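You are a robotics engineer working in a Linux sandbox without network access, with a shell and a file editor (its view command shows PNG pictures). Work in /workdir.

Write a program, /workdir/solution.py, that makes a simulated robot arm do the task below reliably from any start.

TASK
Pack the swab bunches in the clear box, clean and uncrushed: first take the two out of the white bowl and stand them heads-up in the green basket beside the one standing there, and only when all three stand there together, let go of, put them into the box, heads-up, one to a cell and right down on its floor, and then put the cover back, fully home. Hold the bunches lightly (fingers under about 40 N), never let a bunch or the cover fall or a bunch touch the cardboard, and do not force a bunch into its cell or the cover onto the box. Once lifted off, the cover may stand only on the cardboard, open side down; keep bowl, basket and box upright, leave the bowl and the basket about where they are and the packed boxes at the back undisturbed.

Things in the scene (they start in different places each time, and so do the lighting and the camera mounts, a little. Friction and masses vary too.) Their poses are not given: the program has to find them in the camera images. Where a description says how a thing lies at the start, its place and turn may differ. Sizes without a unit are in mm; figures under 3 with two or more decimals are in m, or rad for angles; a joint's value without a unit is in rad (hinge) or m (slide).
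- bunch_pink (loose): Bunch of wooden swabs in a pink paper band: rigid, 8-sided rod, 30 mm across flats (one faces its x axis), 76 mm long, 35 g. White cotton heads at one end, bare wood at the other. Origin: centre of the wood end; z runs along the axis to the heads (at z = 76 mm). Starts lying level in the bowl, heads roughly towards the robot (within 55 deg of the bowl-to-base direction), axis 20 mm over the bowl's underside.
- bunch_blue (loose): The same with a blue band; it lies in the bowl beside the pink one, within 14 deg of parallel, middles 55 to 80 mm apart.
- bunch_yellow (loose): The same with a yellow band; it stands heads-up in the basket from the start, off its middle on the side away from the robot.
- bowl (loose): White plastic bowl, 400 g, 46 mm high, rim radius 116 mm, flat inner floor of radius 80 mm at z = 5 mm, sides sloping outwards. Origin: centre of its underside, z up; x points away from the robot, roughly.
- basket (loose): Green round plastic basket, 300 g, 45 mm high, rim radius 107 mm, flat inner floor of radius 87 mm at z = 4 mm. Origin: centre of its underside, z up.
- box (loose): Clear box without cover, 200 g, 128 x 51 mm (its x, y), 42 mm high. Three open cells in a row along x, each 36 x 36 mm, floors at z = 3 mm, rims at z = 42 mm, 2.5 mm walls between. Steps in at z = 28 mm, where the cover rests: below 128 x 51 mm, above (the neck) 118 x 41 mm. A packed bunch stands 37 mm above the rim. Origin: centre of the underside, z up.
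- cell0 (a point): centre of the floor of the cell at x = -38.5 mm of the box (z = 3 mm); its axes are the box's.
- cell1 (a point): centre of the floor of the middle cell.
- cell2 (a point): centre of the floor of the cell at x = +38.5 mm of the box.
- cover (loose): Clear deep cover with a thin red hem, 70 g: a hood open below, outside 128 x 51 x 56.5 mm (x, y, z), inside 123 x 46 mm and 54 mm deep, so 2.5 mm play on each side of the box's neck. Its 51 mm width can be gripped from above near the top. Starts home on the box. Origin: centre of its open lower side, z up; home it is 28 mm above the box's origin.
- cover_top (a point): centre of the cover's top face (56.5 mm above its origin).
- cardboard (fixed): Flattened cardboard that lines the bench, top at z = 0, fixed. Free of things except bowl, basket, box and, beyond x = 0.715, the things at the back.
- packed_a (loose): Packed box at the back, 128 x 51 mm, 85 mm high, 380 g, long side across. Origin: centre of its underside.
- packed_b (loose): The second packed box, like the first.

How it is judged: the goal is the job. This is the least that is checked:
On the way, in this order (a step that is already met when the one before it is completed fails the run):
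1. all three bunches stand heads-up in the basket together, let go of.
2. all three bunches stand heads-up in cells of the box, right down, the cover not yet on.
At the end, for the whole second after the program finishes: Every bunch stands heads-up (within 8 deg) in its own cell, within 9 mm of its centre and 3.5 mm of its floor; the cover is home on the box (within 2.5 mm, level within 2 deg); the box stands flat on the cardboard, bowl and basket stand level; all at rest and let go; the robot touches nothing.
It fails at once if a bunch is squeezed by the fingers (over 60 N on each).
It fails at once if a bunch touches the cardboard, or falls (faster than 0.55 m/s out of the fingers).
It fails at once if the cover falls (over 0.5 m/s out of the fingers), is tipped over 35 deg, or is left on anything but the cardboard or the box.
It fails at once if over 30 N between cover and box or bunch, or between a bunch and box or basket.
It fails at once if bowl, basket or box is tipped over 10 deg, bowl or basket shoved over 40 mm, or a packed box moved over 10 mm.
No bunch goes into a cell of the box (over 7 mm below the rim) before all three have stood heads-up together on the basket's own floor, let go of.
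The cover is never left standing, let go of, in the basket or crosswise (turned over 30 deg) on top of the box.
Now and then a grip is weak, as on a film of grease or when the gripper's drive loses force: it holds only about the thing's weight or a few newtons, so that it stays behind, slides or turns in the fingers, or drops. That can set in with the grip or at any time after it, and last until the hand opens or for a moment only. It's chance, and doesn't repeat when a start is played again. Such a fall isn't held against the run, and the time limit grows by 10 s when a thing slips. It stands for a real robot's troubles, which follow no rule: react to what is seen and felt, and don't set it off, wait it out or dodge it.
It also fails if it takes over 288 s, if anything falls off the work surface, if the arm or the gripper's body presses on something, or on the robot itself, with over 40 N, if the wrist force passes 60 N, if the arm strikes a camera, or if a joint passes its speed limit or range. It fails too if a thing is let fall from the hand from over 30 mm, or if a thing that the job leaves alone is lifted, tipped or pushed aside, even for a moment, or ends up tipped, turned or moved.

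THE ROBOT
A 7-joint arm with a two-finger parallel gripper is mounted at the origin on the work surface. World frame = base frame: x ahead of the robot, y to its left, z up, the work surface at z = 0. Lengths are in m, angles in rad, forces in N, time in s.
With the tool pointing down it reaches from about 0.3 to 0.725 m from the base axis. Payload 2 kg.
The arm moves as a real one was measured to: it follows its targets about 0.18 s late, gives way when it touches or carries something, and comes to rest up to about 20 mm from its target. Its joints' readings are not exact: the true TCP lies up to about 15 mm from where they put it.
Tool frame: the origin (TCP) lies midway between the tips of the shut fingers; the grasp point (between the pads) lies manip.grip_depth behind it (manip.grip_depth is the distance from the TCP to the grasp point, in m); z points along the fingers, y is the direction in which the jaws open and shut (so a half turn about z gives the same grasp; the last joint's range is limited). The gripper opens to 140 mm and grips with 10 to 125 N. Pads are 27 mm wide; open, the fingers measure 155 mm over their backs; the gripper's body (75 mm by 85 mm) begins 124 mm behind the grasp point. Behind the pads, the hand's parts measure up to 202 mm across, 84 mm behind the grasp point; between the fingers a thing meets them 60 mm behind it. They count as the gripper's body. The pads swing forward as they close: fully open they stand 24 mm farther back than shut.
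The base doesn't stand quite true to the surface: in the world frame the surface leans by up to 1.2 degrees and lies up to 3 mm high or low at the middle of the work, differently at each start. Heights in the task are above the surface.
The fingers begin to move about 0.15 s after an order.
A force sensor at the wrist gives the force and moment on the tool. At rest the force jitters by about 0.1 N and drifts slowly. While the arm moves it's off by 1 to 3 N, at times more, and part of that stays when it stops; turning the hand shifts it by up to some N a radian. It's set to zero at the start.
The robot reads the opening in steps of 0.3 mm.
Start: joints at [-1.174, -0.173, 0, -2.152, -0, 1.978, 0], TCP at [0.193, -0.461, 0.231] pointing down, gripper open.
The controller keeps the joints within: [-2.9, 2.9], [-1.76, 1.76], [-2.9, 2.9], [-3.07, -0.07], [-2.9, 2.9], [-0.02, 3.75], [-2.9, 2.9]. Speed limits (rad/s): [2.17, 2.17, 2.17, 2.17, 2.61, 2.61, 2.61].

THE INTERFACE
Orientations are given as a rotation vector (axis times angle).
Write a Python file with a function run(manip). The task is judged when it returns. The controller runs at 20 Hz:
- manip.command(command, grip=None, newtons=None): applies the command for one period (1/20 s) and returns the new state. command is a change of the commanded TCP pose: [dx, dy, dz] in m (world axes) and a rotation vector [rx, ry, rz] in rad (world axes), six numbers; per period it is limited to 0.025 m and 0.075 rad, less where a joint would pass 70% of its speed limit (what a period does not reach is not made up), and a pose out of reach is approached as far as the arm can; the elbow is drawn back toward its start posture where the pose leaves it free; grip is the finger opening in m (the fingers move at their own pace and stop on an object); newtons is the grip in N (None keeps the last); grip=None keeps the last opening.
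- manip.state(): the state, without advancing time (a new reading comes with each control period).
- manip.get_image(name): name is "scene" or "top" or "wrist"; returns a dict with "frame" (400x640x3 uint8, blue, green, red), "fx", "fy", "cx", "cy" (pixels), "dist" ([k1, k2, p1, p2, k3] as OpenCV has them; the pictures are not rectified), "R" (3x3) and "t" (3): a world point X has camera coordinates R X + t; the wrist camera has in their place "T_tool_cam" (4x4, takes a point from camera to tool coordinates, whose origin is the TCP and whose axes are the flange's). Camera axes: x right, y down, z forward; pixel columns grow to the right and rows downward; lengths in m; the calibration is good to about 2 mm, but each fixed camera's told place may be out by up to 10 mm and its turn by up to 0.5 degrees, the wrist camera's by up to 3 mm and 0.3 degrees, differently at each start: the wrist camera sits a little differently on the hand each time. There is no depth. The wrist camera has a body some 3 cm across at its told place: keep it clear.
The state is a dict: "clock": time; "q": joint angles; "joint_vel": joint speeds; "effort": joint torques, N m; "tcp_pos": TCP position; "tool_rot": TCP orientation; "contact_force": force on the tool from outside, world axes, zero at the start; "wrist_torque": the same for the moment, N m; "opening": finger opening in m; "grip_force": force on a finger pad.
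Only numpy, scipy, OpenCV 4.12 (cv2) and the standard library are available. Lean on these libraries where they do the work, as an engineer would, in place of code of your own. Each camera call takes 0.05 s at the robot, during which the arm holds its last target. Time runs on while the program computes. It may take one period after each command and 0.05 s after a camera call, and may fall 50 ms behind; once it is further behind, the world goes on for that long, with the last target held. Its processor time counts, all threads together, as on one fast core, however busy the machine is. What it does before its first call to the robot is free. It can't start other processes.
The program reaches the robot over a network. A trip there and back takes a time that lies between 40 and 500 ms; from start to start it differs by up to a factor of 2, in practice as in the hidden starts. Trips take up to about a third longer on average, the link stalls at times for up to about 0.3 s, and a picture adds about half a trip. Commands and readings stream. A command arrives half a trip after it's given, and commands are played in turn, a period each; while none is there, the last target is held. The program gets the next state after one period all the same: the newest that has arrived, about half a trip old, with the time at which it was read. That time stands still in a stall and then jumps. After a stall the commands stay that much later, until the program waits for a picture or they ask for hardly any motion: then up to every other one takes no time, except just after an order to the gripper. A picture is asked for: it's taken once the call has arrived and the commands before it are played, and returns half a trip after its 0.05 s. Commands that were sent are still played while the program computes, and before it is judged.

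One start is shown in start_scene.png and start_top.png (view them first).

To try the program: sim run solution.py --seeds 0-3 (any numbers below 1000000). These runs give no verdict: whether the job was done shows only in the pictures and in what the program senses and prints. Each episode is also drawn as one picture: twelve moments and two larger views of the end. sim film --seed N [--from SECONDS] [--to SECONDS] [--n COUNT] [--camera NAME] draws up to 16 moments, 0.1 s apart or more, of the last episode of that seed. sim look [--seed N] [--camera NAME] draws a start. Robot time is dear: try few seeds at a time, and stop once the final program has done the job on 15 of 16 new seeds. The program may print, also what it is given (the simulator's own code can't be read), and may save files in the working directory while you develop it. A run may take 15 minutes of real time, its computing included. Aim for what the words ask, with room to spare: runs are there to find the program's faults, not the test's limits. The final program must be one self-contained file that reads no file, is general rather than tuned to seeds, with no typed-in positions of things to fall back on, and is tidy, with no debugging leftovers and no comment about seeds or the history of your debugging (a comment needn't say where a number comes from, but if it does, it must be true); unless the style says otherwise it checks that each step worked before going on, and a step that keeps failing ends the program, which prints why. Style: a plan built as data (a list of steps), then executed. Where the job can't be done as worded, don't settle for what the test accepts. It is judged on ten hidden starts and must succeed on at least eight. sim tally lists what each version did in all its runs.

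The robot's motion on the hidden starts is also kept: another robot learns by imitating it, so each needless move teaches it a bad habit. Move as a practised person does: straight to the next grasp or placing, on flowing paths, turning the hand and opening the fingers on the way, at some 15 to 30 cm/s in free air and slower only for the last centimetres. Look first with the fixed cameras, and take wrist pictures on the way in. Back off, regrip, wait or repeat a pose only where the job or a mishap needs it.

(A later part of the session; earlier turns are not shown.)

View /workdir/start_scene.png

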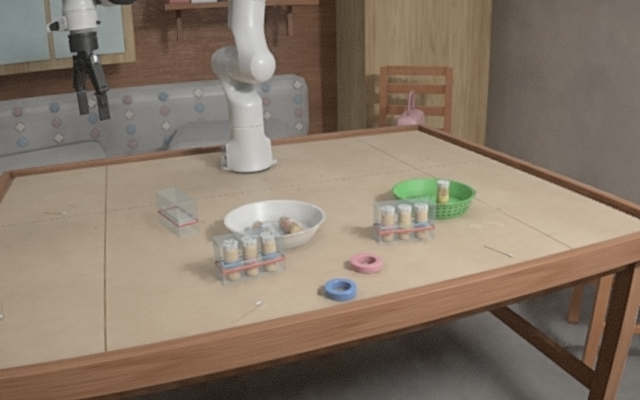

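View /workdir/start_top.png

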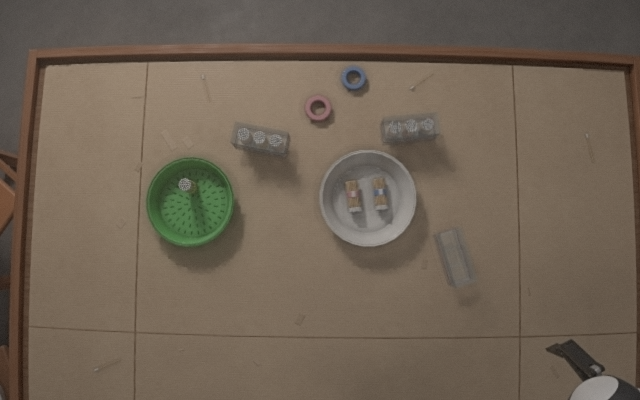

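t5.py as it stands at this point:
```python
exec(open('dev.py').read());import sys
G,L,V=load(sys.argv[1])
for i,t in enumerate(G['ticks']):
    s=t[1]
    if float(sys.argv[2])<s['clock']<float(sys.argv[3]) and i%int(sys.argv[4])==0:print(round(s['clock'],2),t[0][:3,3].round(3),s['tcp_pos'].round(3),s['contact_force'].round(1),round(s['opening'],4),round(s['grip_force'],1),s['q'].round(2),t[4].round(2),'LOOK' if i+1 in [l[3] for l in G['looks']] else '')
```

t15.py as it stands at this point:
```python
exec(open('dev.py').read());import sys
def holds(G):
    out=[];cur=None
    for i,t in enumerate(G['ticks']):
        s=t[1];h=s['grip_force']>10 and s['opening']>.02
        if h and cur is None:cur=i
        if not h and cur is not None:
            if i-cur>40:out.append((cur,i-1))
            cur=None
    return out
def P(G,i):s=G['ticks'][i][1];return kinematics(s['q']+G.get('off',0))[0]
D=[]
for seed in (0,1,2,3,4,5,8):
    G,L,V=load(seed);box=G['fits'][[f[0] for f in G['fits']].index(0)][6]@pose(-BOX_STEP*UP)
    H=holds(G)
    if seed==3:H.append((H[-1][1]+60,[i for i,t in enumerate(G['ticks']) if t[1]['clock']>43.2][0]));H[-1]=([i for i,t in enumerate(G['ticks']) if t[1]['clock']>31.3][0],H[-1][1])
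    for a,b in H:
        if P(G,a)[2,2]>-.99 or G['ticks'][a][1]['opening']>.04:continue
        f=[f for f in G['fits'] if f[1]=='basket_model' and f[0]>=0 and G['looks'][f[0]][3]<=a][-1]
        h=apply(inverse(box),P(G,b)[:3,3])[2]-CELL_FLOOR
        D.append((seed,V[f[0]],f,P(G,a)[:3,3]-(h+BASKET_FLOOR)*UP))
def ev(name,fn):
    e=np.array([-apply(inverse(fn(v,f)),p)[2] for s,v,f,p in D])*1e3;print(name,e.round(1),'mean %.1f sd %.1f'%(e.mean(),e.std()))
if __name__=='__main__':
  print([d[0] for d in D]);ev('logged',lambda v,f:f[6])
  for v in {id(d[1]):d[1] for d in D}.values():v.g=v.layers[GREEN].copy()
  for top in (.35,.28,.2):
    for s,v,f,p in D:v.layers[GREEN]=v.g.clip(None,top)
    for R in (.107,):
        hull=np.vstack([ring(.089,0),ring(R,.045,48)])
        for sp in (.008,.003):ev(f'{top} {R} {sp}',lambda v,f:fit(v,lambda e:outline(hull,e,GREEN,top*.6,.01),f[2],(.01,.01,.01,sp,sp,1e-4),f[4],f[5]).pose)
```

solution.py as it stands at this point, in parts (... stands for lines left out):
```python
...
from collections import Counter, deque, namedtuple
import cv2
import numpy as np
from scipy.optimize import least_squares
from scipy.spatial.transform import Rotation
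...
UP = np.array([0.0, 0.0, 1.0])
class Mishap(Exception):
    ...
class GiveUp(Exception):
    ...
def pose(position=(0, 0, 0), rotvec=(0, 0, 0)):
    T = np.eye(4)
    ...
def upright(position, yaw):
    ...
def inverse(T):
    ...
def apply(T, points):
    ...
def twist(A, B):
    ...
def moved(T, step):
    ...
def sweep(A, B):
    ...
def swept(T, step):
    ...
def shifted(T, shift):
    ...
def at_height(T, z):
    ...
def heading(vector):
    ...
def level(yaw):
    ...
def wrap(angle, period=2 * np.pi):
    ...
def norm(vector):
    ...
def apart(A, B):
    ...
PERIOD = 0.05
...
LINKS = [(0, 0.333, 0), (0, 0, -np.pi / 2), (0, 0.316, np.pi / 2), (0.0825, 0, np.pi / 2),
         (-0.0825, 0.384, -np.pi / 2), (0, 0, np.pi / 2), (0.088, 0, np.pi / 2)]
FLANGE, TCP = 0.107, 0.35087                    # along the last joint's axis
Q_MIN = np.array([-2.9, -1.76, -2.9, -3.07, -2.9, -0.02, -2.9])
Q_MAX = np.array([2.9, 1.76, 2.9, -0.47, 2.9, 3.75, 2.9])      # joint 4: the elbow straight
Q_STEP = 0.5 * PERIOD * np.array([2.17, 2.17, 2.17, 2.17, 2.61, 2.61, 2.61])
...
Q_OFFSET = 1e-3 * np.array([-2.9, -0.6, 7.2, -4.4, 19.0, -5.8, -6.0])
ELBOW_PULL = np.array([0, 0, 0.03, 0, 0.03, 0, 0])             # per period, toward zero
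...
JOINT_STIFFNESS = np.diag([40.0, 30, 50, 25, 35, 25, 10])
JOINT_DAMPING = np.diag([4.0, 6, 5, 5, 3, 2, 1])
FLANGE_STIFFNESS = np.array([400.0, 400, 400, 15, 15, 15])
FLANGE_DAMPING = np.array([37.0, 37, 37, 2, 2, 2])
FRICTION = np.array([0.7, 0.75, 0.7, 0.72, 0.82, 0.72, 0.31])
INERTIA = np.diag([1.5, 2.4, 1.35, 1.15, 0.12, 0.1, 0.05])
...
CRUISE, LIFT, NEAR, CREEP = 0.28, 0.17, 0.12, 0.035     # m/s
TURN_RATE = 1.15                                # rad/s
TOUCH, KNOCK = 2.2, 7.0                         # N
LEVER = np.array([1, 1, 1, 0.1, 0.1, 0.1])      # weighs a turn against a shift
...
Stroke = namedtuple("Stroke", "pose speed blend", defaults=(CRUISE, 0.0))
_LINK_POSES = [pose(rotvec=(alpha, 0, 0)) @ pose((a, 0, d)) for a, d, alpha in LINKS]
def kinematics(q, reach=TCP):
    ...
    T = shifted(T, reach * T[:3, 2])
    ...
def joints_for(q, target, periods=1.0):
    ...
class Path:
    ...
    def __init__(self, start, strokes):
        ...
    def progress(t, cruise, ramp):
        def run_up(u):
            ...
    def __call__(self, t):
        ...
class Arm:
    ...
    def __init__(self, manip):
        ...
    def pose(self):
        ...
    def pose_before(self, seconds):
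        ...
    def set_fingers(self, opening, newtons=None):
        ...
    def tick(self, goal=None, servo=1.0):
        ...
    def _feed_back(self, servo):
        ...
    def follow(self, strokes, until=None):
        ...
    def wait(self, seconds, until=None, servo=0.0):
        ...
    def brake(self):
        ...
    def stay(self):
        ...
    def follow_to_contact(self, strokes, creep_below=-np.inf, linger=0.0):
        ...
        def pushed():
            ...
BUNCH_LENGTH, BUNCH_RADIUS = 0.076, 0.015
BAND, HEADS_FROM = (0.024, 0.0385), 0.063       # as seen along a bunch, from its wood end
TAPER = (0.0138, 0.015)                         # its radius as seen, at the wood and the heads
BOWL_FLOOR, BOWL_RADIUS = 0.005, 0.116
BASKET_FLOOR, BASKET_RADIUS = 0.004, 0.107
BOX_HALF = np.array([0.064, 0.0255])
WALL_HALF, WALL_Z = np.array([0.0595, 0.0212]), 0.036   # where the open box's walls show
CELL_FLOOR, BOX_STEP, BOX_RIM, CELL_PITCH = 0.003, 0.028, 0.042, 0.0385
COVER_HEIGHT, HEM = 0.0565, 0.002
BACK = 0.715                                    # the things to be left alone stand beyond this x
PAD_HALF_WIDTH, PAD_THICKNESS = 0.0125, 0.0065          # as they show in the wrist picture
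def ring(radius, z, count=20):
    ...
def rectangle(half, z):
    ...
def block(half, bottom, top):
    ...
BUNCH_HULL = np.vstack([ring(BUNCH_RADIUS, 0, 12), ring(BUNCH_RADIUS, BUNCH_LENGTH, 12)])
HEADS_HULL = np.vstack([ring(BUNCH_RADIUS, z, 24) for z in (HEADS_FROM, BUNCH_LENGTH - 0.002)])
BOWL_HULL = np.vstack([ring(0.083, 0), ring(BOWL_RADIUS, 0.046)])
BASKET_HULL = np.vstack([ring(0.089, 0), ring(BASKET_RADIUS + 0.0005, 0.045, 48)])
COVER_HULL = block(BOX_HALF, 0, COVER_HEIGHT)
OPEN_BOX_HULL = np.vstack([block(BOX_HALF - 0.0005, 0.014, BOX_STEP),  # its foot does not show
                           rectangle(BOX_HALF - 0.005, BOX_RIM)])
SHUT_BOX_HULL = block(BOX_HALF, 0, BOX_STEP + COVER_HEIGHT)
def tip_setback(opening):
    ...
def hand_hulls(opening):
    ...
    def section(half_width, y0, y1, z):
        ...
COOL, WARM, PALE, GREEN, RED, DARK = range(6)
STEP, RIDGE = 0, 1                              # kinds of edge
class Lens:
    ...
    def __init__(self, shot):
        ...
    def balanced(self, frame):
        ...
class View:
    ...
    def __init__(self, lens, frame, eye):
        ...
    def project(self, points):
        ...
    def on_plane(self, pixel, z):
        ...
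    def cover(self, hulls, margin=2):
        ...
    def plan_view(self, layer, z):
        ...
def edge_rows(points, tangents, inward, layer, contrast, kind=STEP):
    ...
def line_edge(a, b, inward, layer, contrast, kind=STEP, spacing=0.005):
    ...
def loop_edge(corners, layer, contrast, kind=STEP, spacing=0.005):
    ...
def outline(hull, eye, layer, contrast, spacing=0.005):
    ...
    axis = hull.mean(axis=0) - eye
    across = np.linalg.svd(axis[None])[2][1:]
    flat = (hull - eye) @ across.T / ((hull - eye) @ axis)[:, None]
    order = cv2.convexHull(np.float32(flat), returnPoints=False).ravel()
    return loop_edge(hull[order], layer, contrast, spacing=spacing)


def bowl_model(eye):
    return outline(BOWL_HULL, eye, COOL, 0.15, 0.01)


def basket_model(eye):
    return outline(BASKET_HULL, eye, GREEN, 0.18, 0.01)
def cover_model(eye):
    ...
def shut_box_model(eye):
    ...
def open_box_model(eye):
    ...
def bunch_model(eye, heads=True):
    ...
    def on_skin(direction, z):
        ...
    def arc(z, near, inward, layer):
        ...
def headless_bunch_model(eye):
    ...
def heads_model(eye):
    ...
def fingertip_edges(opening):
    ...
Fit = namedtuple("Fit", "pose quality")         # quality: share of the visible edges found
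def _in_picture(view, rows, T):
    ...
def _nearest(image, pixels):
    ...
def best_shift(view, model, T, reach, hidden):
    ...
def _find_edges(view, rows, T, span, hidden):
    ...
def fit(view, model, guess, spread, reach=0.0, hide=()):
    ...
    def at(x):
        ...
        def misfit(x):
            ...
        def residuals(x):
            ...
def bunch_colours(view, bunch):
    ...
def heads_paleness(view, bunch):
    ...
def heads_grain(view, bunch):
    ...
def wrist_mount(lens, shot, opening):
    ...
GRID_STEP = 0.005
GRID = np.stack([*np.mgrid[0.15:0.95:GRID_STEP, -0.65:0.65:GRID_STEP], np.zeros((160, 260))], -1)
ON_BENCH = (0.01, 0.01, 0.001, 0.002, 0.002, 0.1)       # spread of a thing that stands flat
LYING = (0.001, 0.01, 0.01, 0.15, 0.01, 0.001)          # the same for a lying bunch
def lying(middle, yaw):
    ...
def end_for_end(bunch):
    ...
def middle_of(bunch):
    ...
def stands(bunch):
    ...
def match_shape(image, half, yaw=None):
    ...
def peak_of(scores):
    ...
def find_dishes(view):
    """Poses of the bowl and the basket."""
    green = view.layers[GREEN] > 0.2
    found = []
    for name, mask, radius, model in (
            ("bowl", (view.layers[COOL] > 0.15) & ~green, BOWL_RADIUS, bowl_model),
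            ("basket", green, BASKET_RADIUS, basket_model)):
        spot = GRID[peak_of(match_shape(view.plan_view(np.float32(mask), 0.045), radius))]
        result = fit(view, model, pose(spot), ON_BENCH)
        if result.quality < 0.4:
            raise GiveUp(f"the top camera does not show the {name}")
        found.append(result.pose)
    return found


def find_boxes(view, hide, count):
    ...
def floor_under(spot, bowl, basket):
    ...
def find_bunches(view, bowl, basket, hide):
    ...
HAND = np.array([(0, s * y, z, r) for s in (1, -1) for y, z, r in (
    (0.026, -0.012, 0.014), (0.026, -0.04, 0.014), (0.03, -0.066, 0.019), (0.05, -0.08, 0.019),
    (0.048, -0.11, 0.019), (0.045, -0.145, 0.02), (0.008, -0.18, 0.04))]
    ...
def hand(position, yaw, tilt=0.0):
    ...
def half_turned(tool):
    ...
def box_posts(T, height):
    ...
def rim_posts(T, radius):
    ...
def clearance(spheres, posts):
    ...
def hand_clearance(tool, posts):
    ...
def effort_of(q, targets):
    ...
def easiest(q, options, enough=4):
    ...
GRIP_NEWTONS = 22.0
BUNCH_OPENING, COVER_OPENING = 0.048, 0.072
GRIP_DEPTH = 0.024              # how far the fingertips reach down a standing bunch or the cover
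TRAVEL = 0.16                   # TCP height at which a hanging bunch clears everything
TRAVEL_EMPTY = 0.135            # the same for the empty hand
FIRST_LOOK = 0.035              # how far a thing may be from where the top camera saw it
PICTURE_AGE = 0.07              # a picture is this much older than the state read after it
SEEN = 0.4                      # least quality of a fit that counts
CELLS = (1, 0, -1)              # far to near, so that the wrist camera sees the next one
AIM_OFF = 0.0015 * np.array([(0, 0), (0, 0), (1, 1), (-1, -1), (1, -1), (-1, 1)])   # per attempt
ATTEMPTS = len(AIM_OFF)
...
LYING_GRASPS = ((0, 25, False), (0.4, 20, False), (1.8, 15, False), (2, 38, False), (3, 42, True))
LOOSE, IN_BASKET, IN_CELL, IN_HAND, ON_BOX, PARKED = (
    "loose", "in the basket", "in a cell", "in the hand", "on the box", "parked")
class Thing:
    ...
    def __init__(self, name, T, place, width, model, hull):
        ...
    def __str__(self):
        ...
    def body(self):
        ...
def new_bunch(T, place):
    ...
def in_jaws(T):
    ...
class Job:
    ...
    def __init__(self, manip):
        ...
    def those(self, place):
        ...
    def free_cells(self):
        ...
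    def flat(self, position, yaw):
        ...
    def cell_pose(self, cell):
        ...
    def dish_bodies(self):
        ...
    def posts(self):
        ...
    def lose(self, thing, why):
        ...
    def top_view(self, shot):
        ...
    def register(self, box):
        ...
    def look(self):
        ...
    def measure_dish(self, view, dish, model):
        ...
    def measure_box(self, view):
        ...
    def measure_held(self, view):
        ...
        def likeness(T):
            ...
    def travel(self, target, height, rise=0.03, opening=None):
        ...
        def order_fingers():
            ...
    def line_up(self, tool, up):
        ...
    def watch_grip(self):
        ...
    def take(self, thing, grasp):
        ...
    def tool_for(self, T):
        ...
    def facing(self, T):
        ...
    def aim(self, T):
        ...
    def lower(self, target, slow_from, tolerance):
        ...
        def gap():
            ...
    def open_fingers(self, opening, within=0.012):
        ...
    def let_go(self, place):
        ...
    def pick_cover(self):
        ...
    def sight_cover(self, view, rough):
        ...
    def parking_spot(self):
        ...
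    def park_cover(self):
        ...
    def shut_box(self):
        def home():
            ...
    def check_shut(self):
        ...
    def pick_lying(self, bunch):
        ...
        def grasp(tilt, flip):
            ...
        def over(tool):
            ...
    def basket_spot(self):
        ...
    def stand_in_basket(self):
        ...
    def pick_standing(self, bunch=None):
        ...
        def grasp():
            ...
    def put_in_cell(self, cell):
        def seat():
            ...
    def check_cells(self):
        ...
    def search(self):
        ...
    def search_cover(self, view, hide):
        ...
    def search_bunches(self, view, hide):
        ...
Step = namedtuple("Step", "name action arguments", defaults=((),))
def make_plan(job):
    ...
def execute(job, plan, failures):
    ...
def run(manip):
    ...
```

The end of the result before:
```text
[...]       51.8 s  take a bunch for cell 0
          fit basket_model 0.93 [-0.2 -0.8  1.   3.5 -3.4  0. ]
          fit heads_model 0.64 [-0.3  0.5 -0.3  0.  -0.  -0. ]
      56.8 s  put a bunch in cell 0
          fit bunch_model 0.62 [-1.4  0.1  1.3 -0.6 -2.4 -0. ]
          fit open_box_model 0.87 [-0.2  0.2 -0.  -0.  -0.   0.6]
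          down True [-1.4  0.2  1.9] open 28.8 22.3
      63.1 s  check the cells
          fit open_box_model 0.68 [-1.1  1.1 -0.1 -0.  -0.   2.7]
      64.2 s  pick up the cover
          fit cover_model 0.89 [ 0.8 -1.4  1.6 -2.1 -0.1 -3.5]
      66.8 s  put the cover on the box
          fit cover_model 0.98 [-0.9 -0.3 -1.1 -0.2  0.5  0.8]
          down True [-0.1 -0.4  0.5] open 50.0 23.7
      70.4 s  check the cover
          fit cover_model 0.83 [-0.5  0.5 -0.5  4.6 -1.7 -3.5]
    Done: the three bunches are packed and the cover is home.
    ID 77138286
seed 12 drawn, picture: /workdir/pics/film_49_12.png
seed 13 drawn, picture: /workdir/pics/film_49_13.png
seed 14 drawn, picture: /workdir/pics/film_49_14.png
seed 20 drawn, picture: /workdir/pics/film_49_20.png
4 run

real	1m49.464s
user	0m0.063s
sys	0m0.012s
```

```bash
cd /workdir && grep "fit bowl" o.txt; cat > t24.py <<'E'
exec(open('t15.py').read().split("D=[]")[0])
O=[]
for seed in (12,13,14,20):
    G,L,V=load(seed);box=[f for f in G['fits'] if f[0]==0][0][6]@pose(-BOX_STEP*UP)
    bk=[f for f in G['fits'] if f[1]=='basket_model' and f[0]>=0 and V[f[0]].tool[2,2]<-.95][0][6]
    print(seed,'box',box[:3,3],'basket',bk[:3,3])
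    for f in [f for f in G['fits'] if f[1]=='bowl_model' and f[0]>=0]:
        v=V[f[0]];b=[g for g in G['fits'] if g[0]==f[0]][1];k=G['looks'][f[0]][3];a=[h for h in holds(G) if h[0]>k][0][0]
        print('   bowl',f[6][:3,3],'bunch',apply(b[6],.054*UP),'tcp',P(G,a)[:3,3],'goal',G['ticks'][a][0][:3,3],'free fit',apply(fit(v,headless_bunch_model,b[6],(.01,.005,.005,.1,.005,.001)).pose,.054*UP))
        if seed in(13,20):O+=[overlay(L,v.frame,v,[(bowl_model,f[6]),(headless_bunch_model,b[6])],(180,70,480,330),2)];g=[g for g in G['fits'] if g[0]==f[0]+1][0];w=V[g[0]];O.append(overlay(L,w.frame,w,[(bunch_model,g[6])],(280,190,430,320),4))
    for a,b in holds(G):
        if P(G,b)[2,2]<-.95 and a>300:
            print('   track',[(twist(G['ticks'][i-6][0],P(G,i))[:2]*1e3).round(1).tolist() for i in range(b-42,b,6)],[round(P(G,i)[2,3]-P(G,b)[2,3],3) for i in range(b-42,b,12)])
sheet(O,4)
E
timeout 100 python3 t24.py
```

View /workdir/pics/m.png

```text
          fit bowl_model 0.98 [ 4.9 -0.4 -6.6  2.   0.9  0. ]
          fit bowl_model 0.94 [-1.4 -1.8 -2.4  4.9  3.7  0. ]
          fit bowl_model 0.96 [ 2.3 -7.1 -1.7  0.7  3.8  0. ]
          fit bowl_model 0.92 [-0.  -1.5 -0.4  2.3  4.   0. ]
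          fit bowl_model 0.95 [ 4.5 -0.6 -5.1  6.2  1.8  0. ]
          fit bowl_model 0.91 [-0.2 -0.7 -0.6  5.4  3.1  0. ]
          fit bowl_model 0.95 [-1.4 -0.9 -1.8  0.5 -3.5 -0. ]
          fit bowl_model 0.9 [ 0.1 -0.5  0.1 -0.4 -7.  -0. ]
12 box [ 0.6652 -0.131   0.0074] basket [0.5846 0.304  0.0001]
   bowl [0.5016 0.013  0.0018] bunch [0.5012 0.0513 0.0211] tcp [0.5041 0.0522 0.0186] goal [0.5012 0.0513 0.0138] free fit [0.4994 0.0515 0.0238]
   bowl [ 0.5002  0.0111 -0.0006] bunch [ 0.4817 -0.0193  0.0187] tcp [ 0.4844 -0.0201  0.0187] goal [ 0.4817 -0.0193  0.0114] free fit [ 0.4767 -0.0189  0.0267]
   track [[-0.7, 0.7], [-0.3, 0.1], [0.1, 0.1], [-0.1, 0.1], [-0.1, 0.0], [-0.1, 0.0], [1.0, -0.1]] [np.float64(0.067), np.float64(0.04), np.float64(0.019), np.float64(0.0)]
   track [[-0.3, 0.7], [-0.1, 0.0], [0.0, 0.2], [-0.1, 0.0], [-0.1, -0.0], [-0.1, -0.0], [1.1, -0.1]] [np.float64(0.063), np.float64(0.038), np.float64(0.018), np.float64(-0.0)]
   track [[-0.5, 0.5], [-0.4, 0.1], [0.2, 0.6], [0.0, 0.5], [-0.1, 0.1], [-0.0, 0.1], [-0.1, 0.0]] [np.float64(0.07), np.float64(0.043), np.float64(0.022), np.float64(0.001)]
   track [[4.5, 10.4], [-1.8, 2.2], [-0.4, 1.9], [-1.2, 1.1], [-0.2, 0.2], [0.1, 0.4], [0.5, 0.6]] [np.float64(0.068), np.float64(0.049), np.float64(0.02), np.float64(0.0)]
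13 box [ 0.5423 -0.3231  0.0025] basket [0.6035 0.2781 0.0027]
   bowl [ 0.5364 -0.0845  0.0013] bunch [ 0.5395 -0.046   0.0207] tcp [ 0.5389 -0.0353  0.085 ] goal [ 0.5417 -0.0032  0.1306] free fit [ 0.536  -0.0455  0.0257]
   bowl [ 0.5364 -0.086   0.0009] bunch [ 0.5201 -0.1157  0.0202] tcp [ 0.5221 -0.1157  0.018 ] goal [ 0.5201 -0.1157  0.013 ] free fit [ 0.5189 -0.1155  0.022 ]
   track [[-0.1, 1.0], [-0.1, 0.7], [0.1, 0.4], [-0.0, 0.2], [-0.1, 0.1], [-0.1, 0.1], [0.4, -0.0]] [np.float64(0.066), np.float64(0.041), np.float64(0.02), np.float64(0.0)]
   track [[0.3, 0.4], [-0.3, 0.4], [0.0, 0.2], [-0.1, 0.1], [-0.1, 0.1], [-0.1, 0.1], [1.2, -0.2]] [np.float64(0.065), np.float64(0.039), np.float64(0.018), np.float64(0.0)]
   track [[-0.6, 0.0], [-0.3, 0.6], [0.1, 0.4], [0.1, 0.3], [-0.1, -0.0], [-0.1, 0.1], [0.8, -0.2]] [np.float64(0.065), np.float64(0.041), np.float64(0.019), np.float64(0.0)]
   track [[7.3, 15.1], [1.7, 1.1], [-3.0, -1.0], [-3.1, -1.6], [-0.8, -0.7], [-0.1, 0.1], [0.4, -0.0]] [np.float64(0.066), np.float64(0.048), np.float64(0.02), np.float64(0.0)]
14 box [ 0.6278 -0.218   0.0043] basket [ 0.4781  0.3543 -0.0023]
   bowl [0.5187 0.0782 0.0004] bunch [0.4963 0.1037 0.0196] tcp [0.4992 0.1013 0.0182] goal [0.4963 0.1037 0.0134] free fit [0.4929 0.1011 0.0253]
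   bowl [ 0.5186  0.0775 -0.0002] bunch [0.5242 0.0479 0.0189] tcp [0.5264 0.0477 0.0174] goal [0.5242 0.0479 0.0117] free fit [0.521  0.0458 0.0249]
   track [[-0.7, 1.5], [-0.2, 0.3], [0.1, 0.3], [-0.1, 0.1], [-0.0, 0.1], [-0.1, 0.1], [-0.1, -0.0]] [np.float64(0.073), np.float64(0.042), np.float64(0.021), np.float64(0.0)]
   track [[-0.9, 1.4], [-0.0, 0.5], [0.2, 0.1], [-0.1, 0.0], [-0.1, 0.1], [-0.0, 0.0], [-0.1, -0.0]] [np.float64(0.071), np.float64(0.042), np.float64(0.021), np.float64(0.001)]
   track [[-0.8, 0.3], [-0.2, 0.7], [-0.0, 0.2], [-0.1, 0.1], [-0.1, 0.1], [-0.1, 0.0], [-0.1, 0.0]] [np.float64(0.069), np.float64(0.042), np.float64(0.022), np.float64(0.001)]
   track [[4.9, -21.2], [-2.1, -1.8], [-2.0, -0.0], [-1.6, -0.3], [-0.1, 1.1], [0.4, 1.3], [0.3, 1.3]] [np.float64(0.073), np.float64(0.056), np.float64(0.022), np.float64(0.002)]
20 box [ 0.491  -0.3696  0.0061] basket [ 0.4752  0.2746 -0.002 ]
   bowl [ 0.6563 -0.0969  0.0049] bunch [ 0.6461 -0.0598  0.0245] tcp [ 0.6458 -0.0605  0.0279] goal [ 0.6457 -0.0592  0.0674] free fit [ 0.6407 -0.0604  0.0316]
   bowl [ 0.6564 -0.0974  0.0049] bunch [ 0.6405 -0.1351  0.0244] tcp [ 0.6411 -0.1365  0.0223] goal [ 0.6405 -0.1351  0.0182] free fit [ 0.6369 -0.1358  0.0296]
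   track [[-0.7, 2.0], [-0.5, 0.4], [0.2, 0.4], [-0.1, 0.0], [-0.0, 0.1], [-0.0, 0.1], [-0.1, 0.0]] [np.float64(0.074), np.float64(0.043), np.float64(0.022), np.float64(0.001)]
   track [[-1.1, 2.7], [-0.1, 1.1], [0.2, 0.4], [-0.3, -0.2], [-0.1, -0.0], [-0.1, -0.0], [0.4, -0.1]] [np.float64(0.073), np.float64(0.041), np.float64(0.02), np.float64(-0.0)]
   track [[-1.4, 0.9], [-0.2, 0.8], [0.1, 0.2], [-0.0, 0.2], [0.1, 0.2], [-0.0, 0.1], [1.1, -0.4]] [np.float64(0.066), np.float64(0.038), np.float64(0.017), np.float64(-0.0)]
   track [[-2.5, -17.2], [-2.5, -3.4], [-1.8, -0.0], [-0.8, 0.6], [-0.3, 0.7], [0.0, 0.2], [0.1, 0.3]] [np.float64(0.071), np.float64(0.057), np.float64(0.023), np.float64(0.002)]
```

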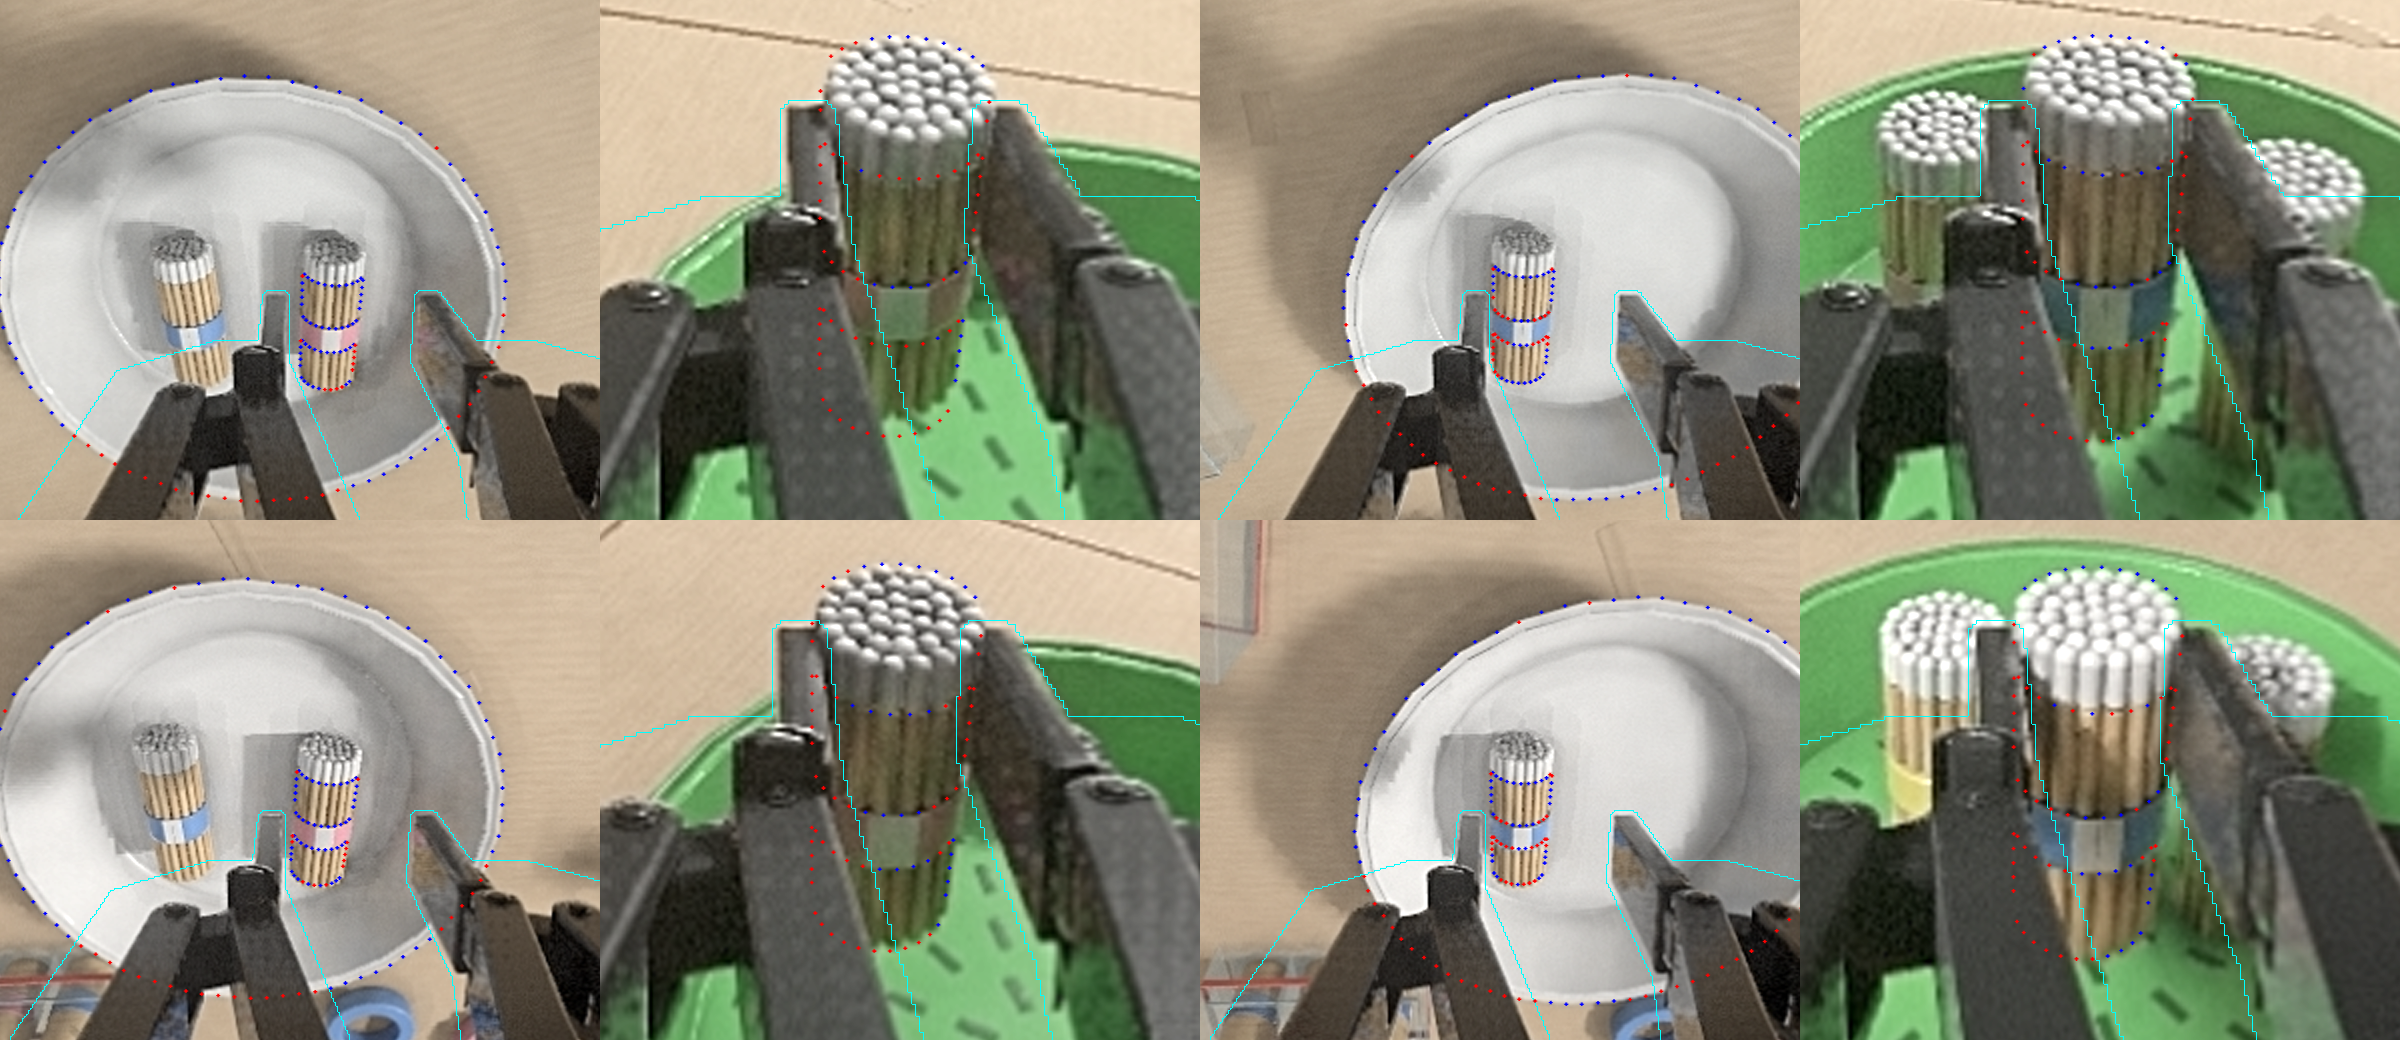

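```bash
cd /workdir && cat > t5.py <<'E'
exec(open('t15.py').read().split("D=[]")[0])
G,L,V=load(sys.argv[1])
for i,t in enumerate(G['ticks']):
    s=t[1]
    if float(sys.argv[2])<s['clock']<float(sys.argv[3]) and i%int(sys.argv[4])==0:print(round(s['clock'],2),(t[0][:3,3]*1e3).round(),(P(G,i)[:3,3]*1e3).round(),s['contact_force'].round(1),round(s['opening']*1e3,1),round(s['grip_force'],1),(t[2][:3]*1e3).round(),'LOOK' if i+1 in [l[3] for l in G['looks']] else '')
E
timeout 60 python3 t5.py 12 22.2 24.2 1;echo; timeout 60 python3 t5.py 13 11.2 13.6 1
```

```text
22.25 [482. -19.  78.] [463. -14.  87.] [-0.9  0.2  0.5] 48.0 0.0 [-0.  1.  5.] 
22.29 [482. -19.  73.] [465. -14.  86.] [-1.1  0.5  0.1] 48.0 0.0 [-0.  1.  5.] 
22.35 [482. -19.  69.] [470. -16.  84.] [-0.2 -0.6  1.7] 48.0 0.0 [-0.  1.  5.] 
22.39 [482. -19.  64.] [474. -18.  83.] [ 0.2 -0.1  0.6] 48.0 0.0 [-0.  1.  5.] 
22.45 [482. -19.  60.] [477. -20.  79.] [ 1.2 -1.   1.5] 48.0 0.0 [-0.  1.  5.] 
22.5 [482. -19.  55.] [479. -21.  76.] [-0.3 -0.7 -0.2] 48.0 0.0 [-0.  1.  5.] 
22.54 [482. -19.  51.] [479. -21.  73.] [ 0.4 -0.7 -0.4] 48.0 0.0 [-0.  1.  5.] 
22.6 [482. -19.  46.] [480. -21.  69.] [ 1.  -1.   0.9] 48.0 0.0 [-0.  2.  5.] 
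22.65 [482. -19.  42.] [480. -20.  65.] [ 0.4  0.5 -0.3] 48.0 0.0 [-0.  2.  5.] 
22.7 [482. -19.  37.] [479. -19.  61.] [-0.1  0.9 -0.4] 48.0 0.0 [0. 2. 5.] 
22.74 [482. -19.  33.] [479. -19.  58.] [-0.1 -0.8 -0.6] 48.0 0.0 [1. 2. 5.] 
22.79 [482. -19.  28.] [479. -18.  54.] [ 0.1 -0.5  1. ] 48.0 0.0 [1. 2. 5.] 
22.85 [482. -19.  24.] [479. -18.  49.] [ 1.3 -0.4  0.3] 48.0 0.0 [1. 1. 5.] 
22.9 [482. -19.  19.] [479. -18.  44.] [ 0.7 -0.1  0.3] 48.0 0.0 [1. 1. 5.] 
22.95 [482. -19.  16.] [479. -18.  40.] [0.8 0.4 0.3] 48.0 0.0 [2. 1. 5.] 
23.0 [482. -19.  13.] [479. -18.  35.] [ 1.6 -0.6  1.1] 48.0 0.0 [2. 1. 5.] 
23.05 [482. -19.  12.] [479. -18.  31.] [ 0.1 -0.2  0.7] 48.0 0.0 [2. 1. 5.] 
23.1 [482. -19.  11.] [479. -19.  26.] [-0.4  0.2  0.8] 48.0 0.0 [2. 1. 5.] 
23.15 [482. -19.  11.] [480. -19.  22.] [-0.5 -0.1 -0.1] 48.0 0.0 [3. 1. 5.] 
23.2 [482. -19.  11.] [480. -19.  19.] [-0.2 -0.3 -0.3] 48.0 0.0 [3. 1. 5.] 
23.25 [482. -19.  11.] [479. -19.  18.] [-0.2  0.4 -0.7] 48.0 0.0 [3. 1. 5.] 
23.3 [482. -19.  11.] [480. -19.  18.] [-0.  -0.1  0.2] 48.0 0.0 [3. 1. 5.] 
23.35 [482. -19.  11.] [481. -19.  19.] [ 0.3 -0.4  1.2] 48.0 0.0 [4. 1. 5.] 
23.4 [482. -19.  11.] [482. -20.  19.] [-0.5  0.1  0.6] 48.0 0.0 [4. 1. 5.] 
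23.45 [482. -19.  11.] [483. -20.  19.] [0.3 0.2 0.8] 44.0 0.0 [4. 1. 5.] 
23.49 [482. -19.  11.] [483. -20.  19.] [-0.2 -0.6  0.3] 34.1 0.0 [4. 1. 5.] 
23.54 [482. -19.  11.] [484. -20.  19.] [1.  0.5 0.9] 28.8 21.6 [4. 1. 5.] 
23.6 [482. -19.  11.] [485. -20.  19.] [-0.8 -0.2  3.3] 28.8 21.9 [4. 1. 5.] 
23.65 [482. -19.  11.] [485. -20.  19.] [-0.7 -0.3  3.1] 28.8 21.9 [3. 1. 3.] 
23.7 [482. -19.  12.] [485. -20.  19.] [-1.4 -0.1  4. ] 28.8 22.0 [2. 1. 1.] 
23.74 [482. -19.  14.] [485. -20.  19.] [-1.2 -0.3  3.9] 28.8 22.0 [2. 1. 0.] 
23.8 [482. -19.  17.] [485. -20.  19.] [-1.4 -0.2  3.9] 28.8 22.0 [ 1.  1. -0.] 
23.85 [482. -19.  22.] [486. -20.  18.] [-3.5 -0.5 11.1] 28.8 22.6 [ 1.  1. -1.] 
23.89 [482. -19.  28.] [487. -19.  19.] [-2.1 -0.1  9. ] 28.8 22.4 [ 1.  1. -1.] 
23.94 [482. -19.  35.] [487. -19.  19.] [-0.7  0.4  1.4] 28.8 21.8 [-0.  1. -1.] 
24.0 [482. -19.  44.] [487. -20.  19.] [ 0.3 -0.3 -1.2] 28.8 21.6 [-1.  1. -1.] 
24.05 [482. -19.  52.] [485. -19.  21.] [ 1.   0.1 -1.9] 28.8 21.6 [-1.  1. -1.] 
24.1 [482. -19.  61.] [483. -19.  24.] [-1.3 -0.2 -2.3] 28.8 21.6 [-2.  1. -1.] 
24.15 [482. -18.  69.] [481. -19.  30.] [-1.6  0.4 -0.9] 28.8 21.6 [-1.  1. -1.] 

11.21 [540. -46.  46.] [539. -47.  67.] [ 1.2 -0.3 -0.9] 48.0 0.0 [ 1. -0.  3.] 
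11.27 [540. -46.  42.] [539. -47.  63.] [ 1.2 -0.7  1.7] 48.0 0.0 [ 1. -0.  3.] 
11.32 [540. -46.  37.] [538. -47.  58.] [ 0.5 -0.1  0.5] 48.0 0.0 [ 1. -0.  3.] 
11.37 [540. -46.  33.] [538. -47.  54.] [ 0.9 -1.1 -0. ] 48.0 0.0 [1. 0. 3.] 
11.42 [540. -46.  28.] [538. -47.  50.] [ 1.1 -1.6  0.7] 48.0 0.0 [2. 0. 3.] 
11.47 [540. -46.  24.] [538. -47.  46.] [0.5 0.  0.5] 48.0 0.0 [2. 0. 3.] 
11.52 [540. -46.  20.] [538. -47.  42.] [-0.2 -0.3 -0. ] 48.0 0.0 [2. 0. 3.] 
11.57 [540. -46.  16.] [538. -47.  37.] [-0.7 -0.1 -0.3] 48.0 0.0 [2. 0. 3.] 
11.61 [540. -46.  15.] [538. -47.  34.] [ 0.4 -0.7 -0.9] 48.0 0.0 [2. 1. 3.] 
11.67 [540. -46.  14.] [538. -47.  28.] [ 0.7 -1.6 -1.2] 48.0 0.0 [3. 1. 3.] 
11.72 [540. -46.  13.] [538. -46.  24.] [-0.1 -0.4 -0.6] 48.0 0.0 [3. 1. 3.] 
11.76 [540. -46.  13.] [538. -46.  21.] [-0.1  0.7 -1.7] 48.0 0.0 [3. 1. 3.] 
11.82 [540. -46.  13.] [538. -46.  18.] [ 0.2 -0.6 -1.4] 48.0 0.0 [3. 1. 3.] 
11.87 [540. -46.  13.] [538. -46.  17.] [ 0.3 -0.2 -1.2] 48.0 0.0 [3. 1. 3.] 
11.92 [540. -46.  13.] [539. -46.  17.] [ 0.7 -0.7 -0.4] 48.0 0.0 [4. 1. 3.] 
11.97 [540. -46.  13.] [540. -46.  17.] [ 0.9 -0.8 -0.1] 48.0 0.0 [3. 1. 3.] 
12.02 [540. -46.  13.] [540. -46.  18.] [ 0.1 -0.2 -0.1] 48.0 0.0 [3. 1. 3.] 
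12.07 [540. -46.  13.] [541. -46.  17.] [ 0.2 -0.8 -0.1] 44.0 0.0 [3. 1. 3.] 
12.12 [540. -46.  13.] [541. -46.  17.] [ 0.5 -0.1 -0.3] 31.8 0.0 [3. 1. 3.] 
12.17 [540. -46.  13.] [542. -46.  17.] [ 0.6 -0.3  0. ] 28.8 21.8 [3. 1. 3.] 
12.21 [540. -46.  13.] [542. -46.  17.] [-0.2 -0.3 -0.1] 28.8 21.8 [3. 1. 3.] 
12.27 [540. -46.  14.] [542. -46.  17.] [ 0.1 -0.5  0.9] 28.8 21.9 [3. 1. 2.] 
12.32 [540. -46.  14.] [542. -46.  17.] [-0.4 -0.4  1.5] 28.8 22.0 [2. 1. 1.] 
12.37 [540. -46.  16.] [542. -46.  17.] [-0.5 -0.3  2. ] 28.8 22.0 [2. 1. 1.] 
12.42 [540. -46.  19.] [542. -46.  17.] [-0.6 -0.1  2.2] 28.8 22.0 [2. 1. 1.] 
12.47 [540. -46.  24.] [542. -46.  17.] [-0.8 -0.3  4.1] 28.8 22.2 [2. 1. 0.] 
12.52 [540. -46.  30.] [542. -46.  17.] [-0.5 -0.9  2.8] 28.8 22.1 [1. 1. 0.] 
12.57 [540. -46.  37.] [542. -46.  17.] [ 0.  -0.5 -1.5] 28.8 21.8 [1. 1. 0.] 
12.61 [540. -46.  46.] [542. -46.  17.] [ 0.1 -0.2 -1.7] 28.8 21.8 [1. 1. 0.] 
12.67 [540. -46.  54.] [541. -46.  20.] [ 0.4 -0.7 -1.8] 28.8 21.8 [0. 1. 0.] 
12.72 [540. -45.  63.] [540. -46.  24.] [-0.   0.1 -2.4] 28.8 21.8 [0. 1. 0.] 
12.77 [540. -44.  71.] [539. -46.  30.] [ 0.7  0.3 -2.1] 28.8 21.8 [1. 1. 0.] 
12.82 [540. -42.  80.] [538. -45.  38.] [ 0.8  1.  -1.3] 28.8 21.8 [1. 1. 0.] 
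12.87 [540. -39.  88.] [538. -45.  46.] [1.7 0.1 1. ] 28.8 21.8 [1. 1. 0.] 
12.92 [540. -34.  97.] [538. -44.  54.] [ 0.4 -0.2 -0.4] 28.8 21.8 [1. 1. 0.] 
12.97 [540. -28. 105.] [538. -43.  62.] [0.4 1.5 0.1] 28.8 21.8 [1. 1. 0.] 
13.02 [541. -21. 114.] [538. -41.  70.] [-0.3 -1.2  0.1] 29.5 9.5 [1. 1. 0.] 
13.07 [541. -12. 122.] [539. -39.  77.] [ 0.  -2.2  0.9] 29.8 2.7 [1. 1. 0.] 
13.12 [542.  -3. 131.] [539. -35.  85.] [ 0.5 -2.3 -0.1] 28.1 28.9 [1. 1. 0.] 
13.17 [542.   7. 139.] [539. -31.  93.] [-0.4 -1.6 -0.9] 28.1 28.9 [1. 1. 0.] 
13.22 [543.  17. 146.] [540. -26. 101.] [-1.  -1.2 -0.6] 28.1 28.9 [2. 1. 0.] 
13.26 [543.  27. 151.] [540. -21. 108.] [-0.4  0.4  1.1] 28.1 28.9 [2. 1. 0.] 
13.31 [544.  37. 156.] [541. -14. 116.] [-0.2  0.6  1.4] 28.1 28.9 [2. 1. 0.] 
13.36 [544.  47. 158.] [541.  -6. 124.] [-1.  -0.2  1.5] 28.1 28.9 [2. 1. 0.] 
13.42 [545.  58. 160.] [542.   4. 133.] [-1.1 -2.2 -2.1] 28.1 28.9 [2. 1. 0.] 
13.46 [545.  68. 160.] [542.  12. 138.] [-0.4 -2.  -2.2] 28.1 28.9 [2. 1. 0.] 
13.52 [546.  78. 160.] [542.  23. 145.] [-1.1 -2.1  0.1] 28.1 28.9 [2. 1. 0.] 
13.57 [546.  88. 160.] [543.  34. 148.] [-0.9 -1.5 -0.6] 28.1 28.9 [2. 1. 0.]
```

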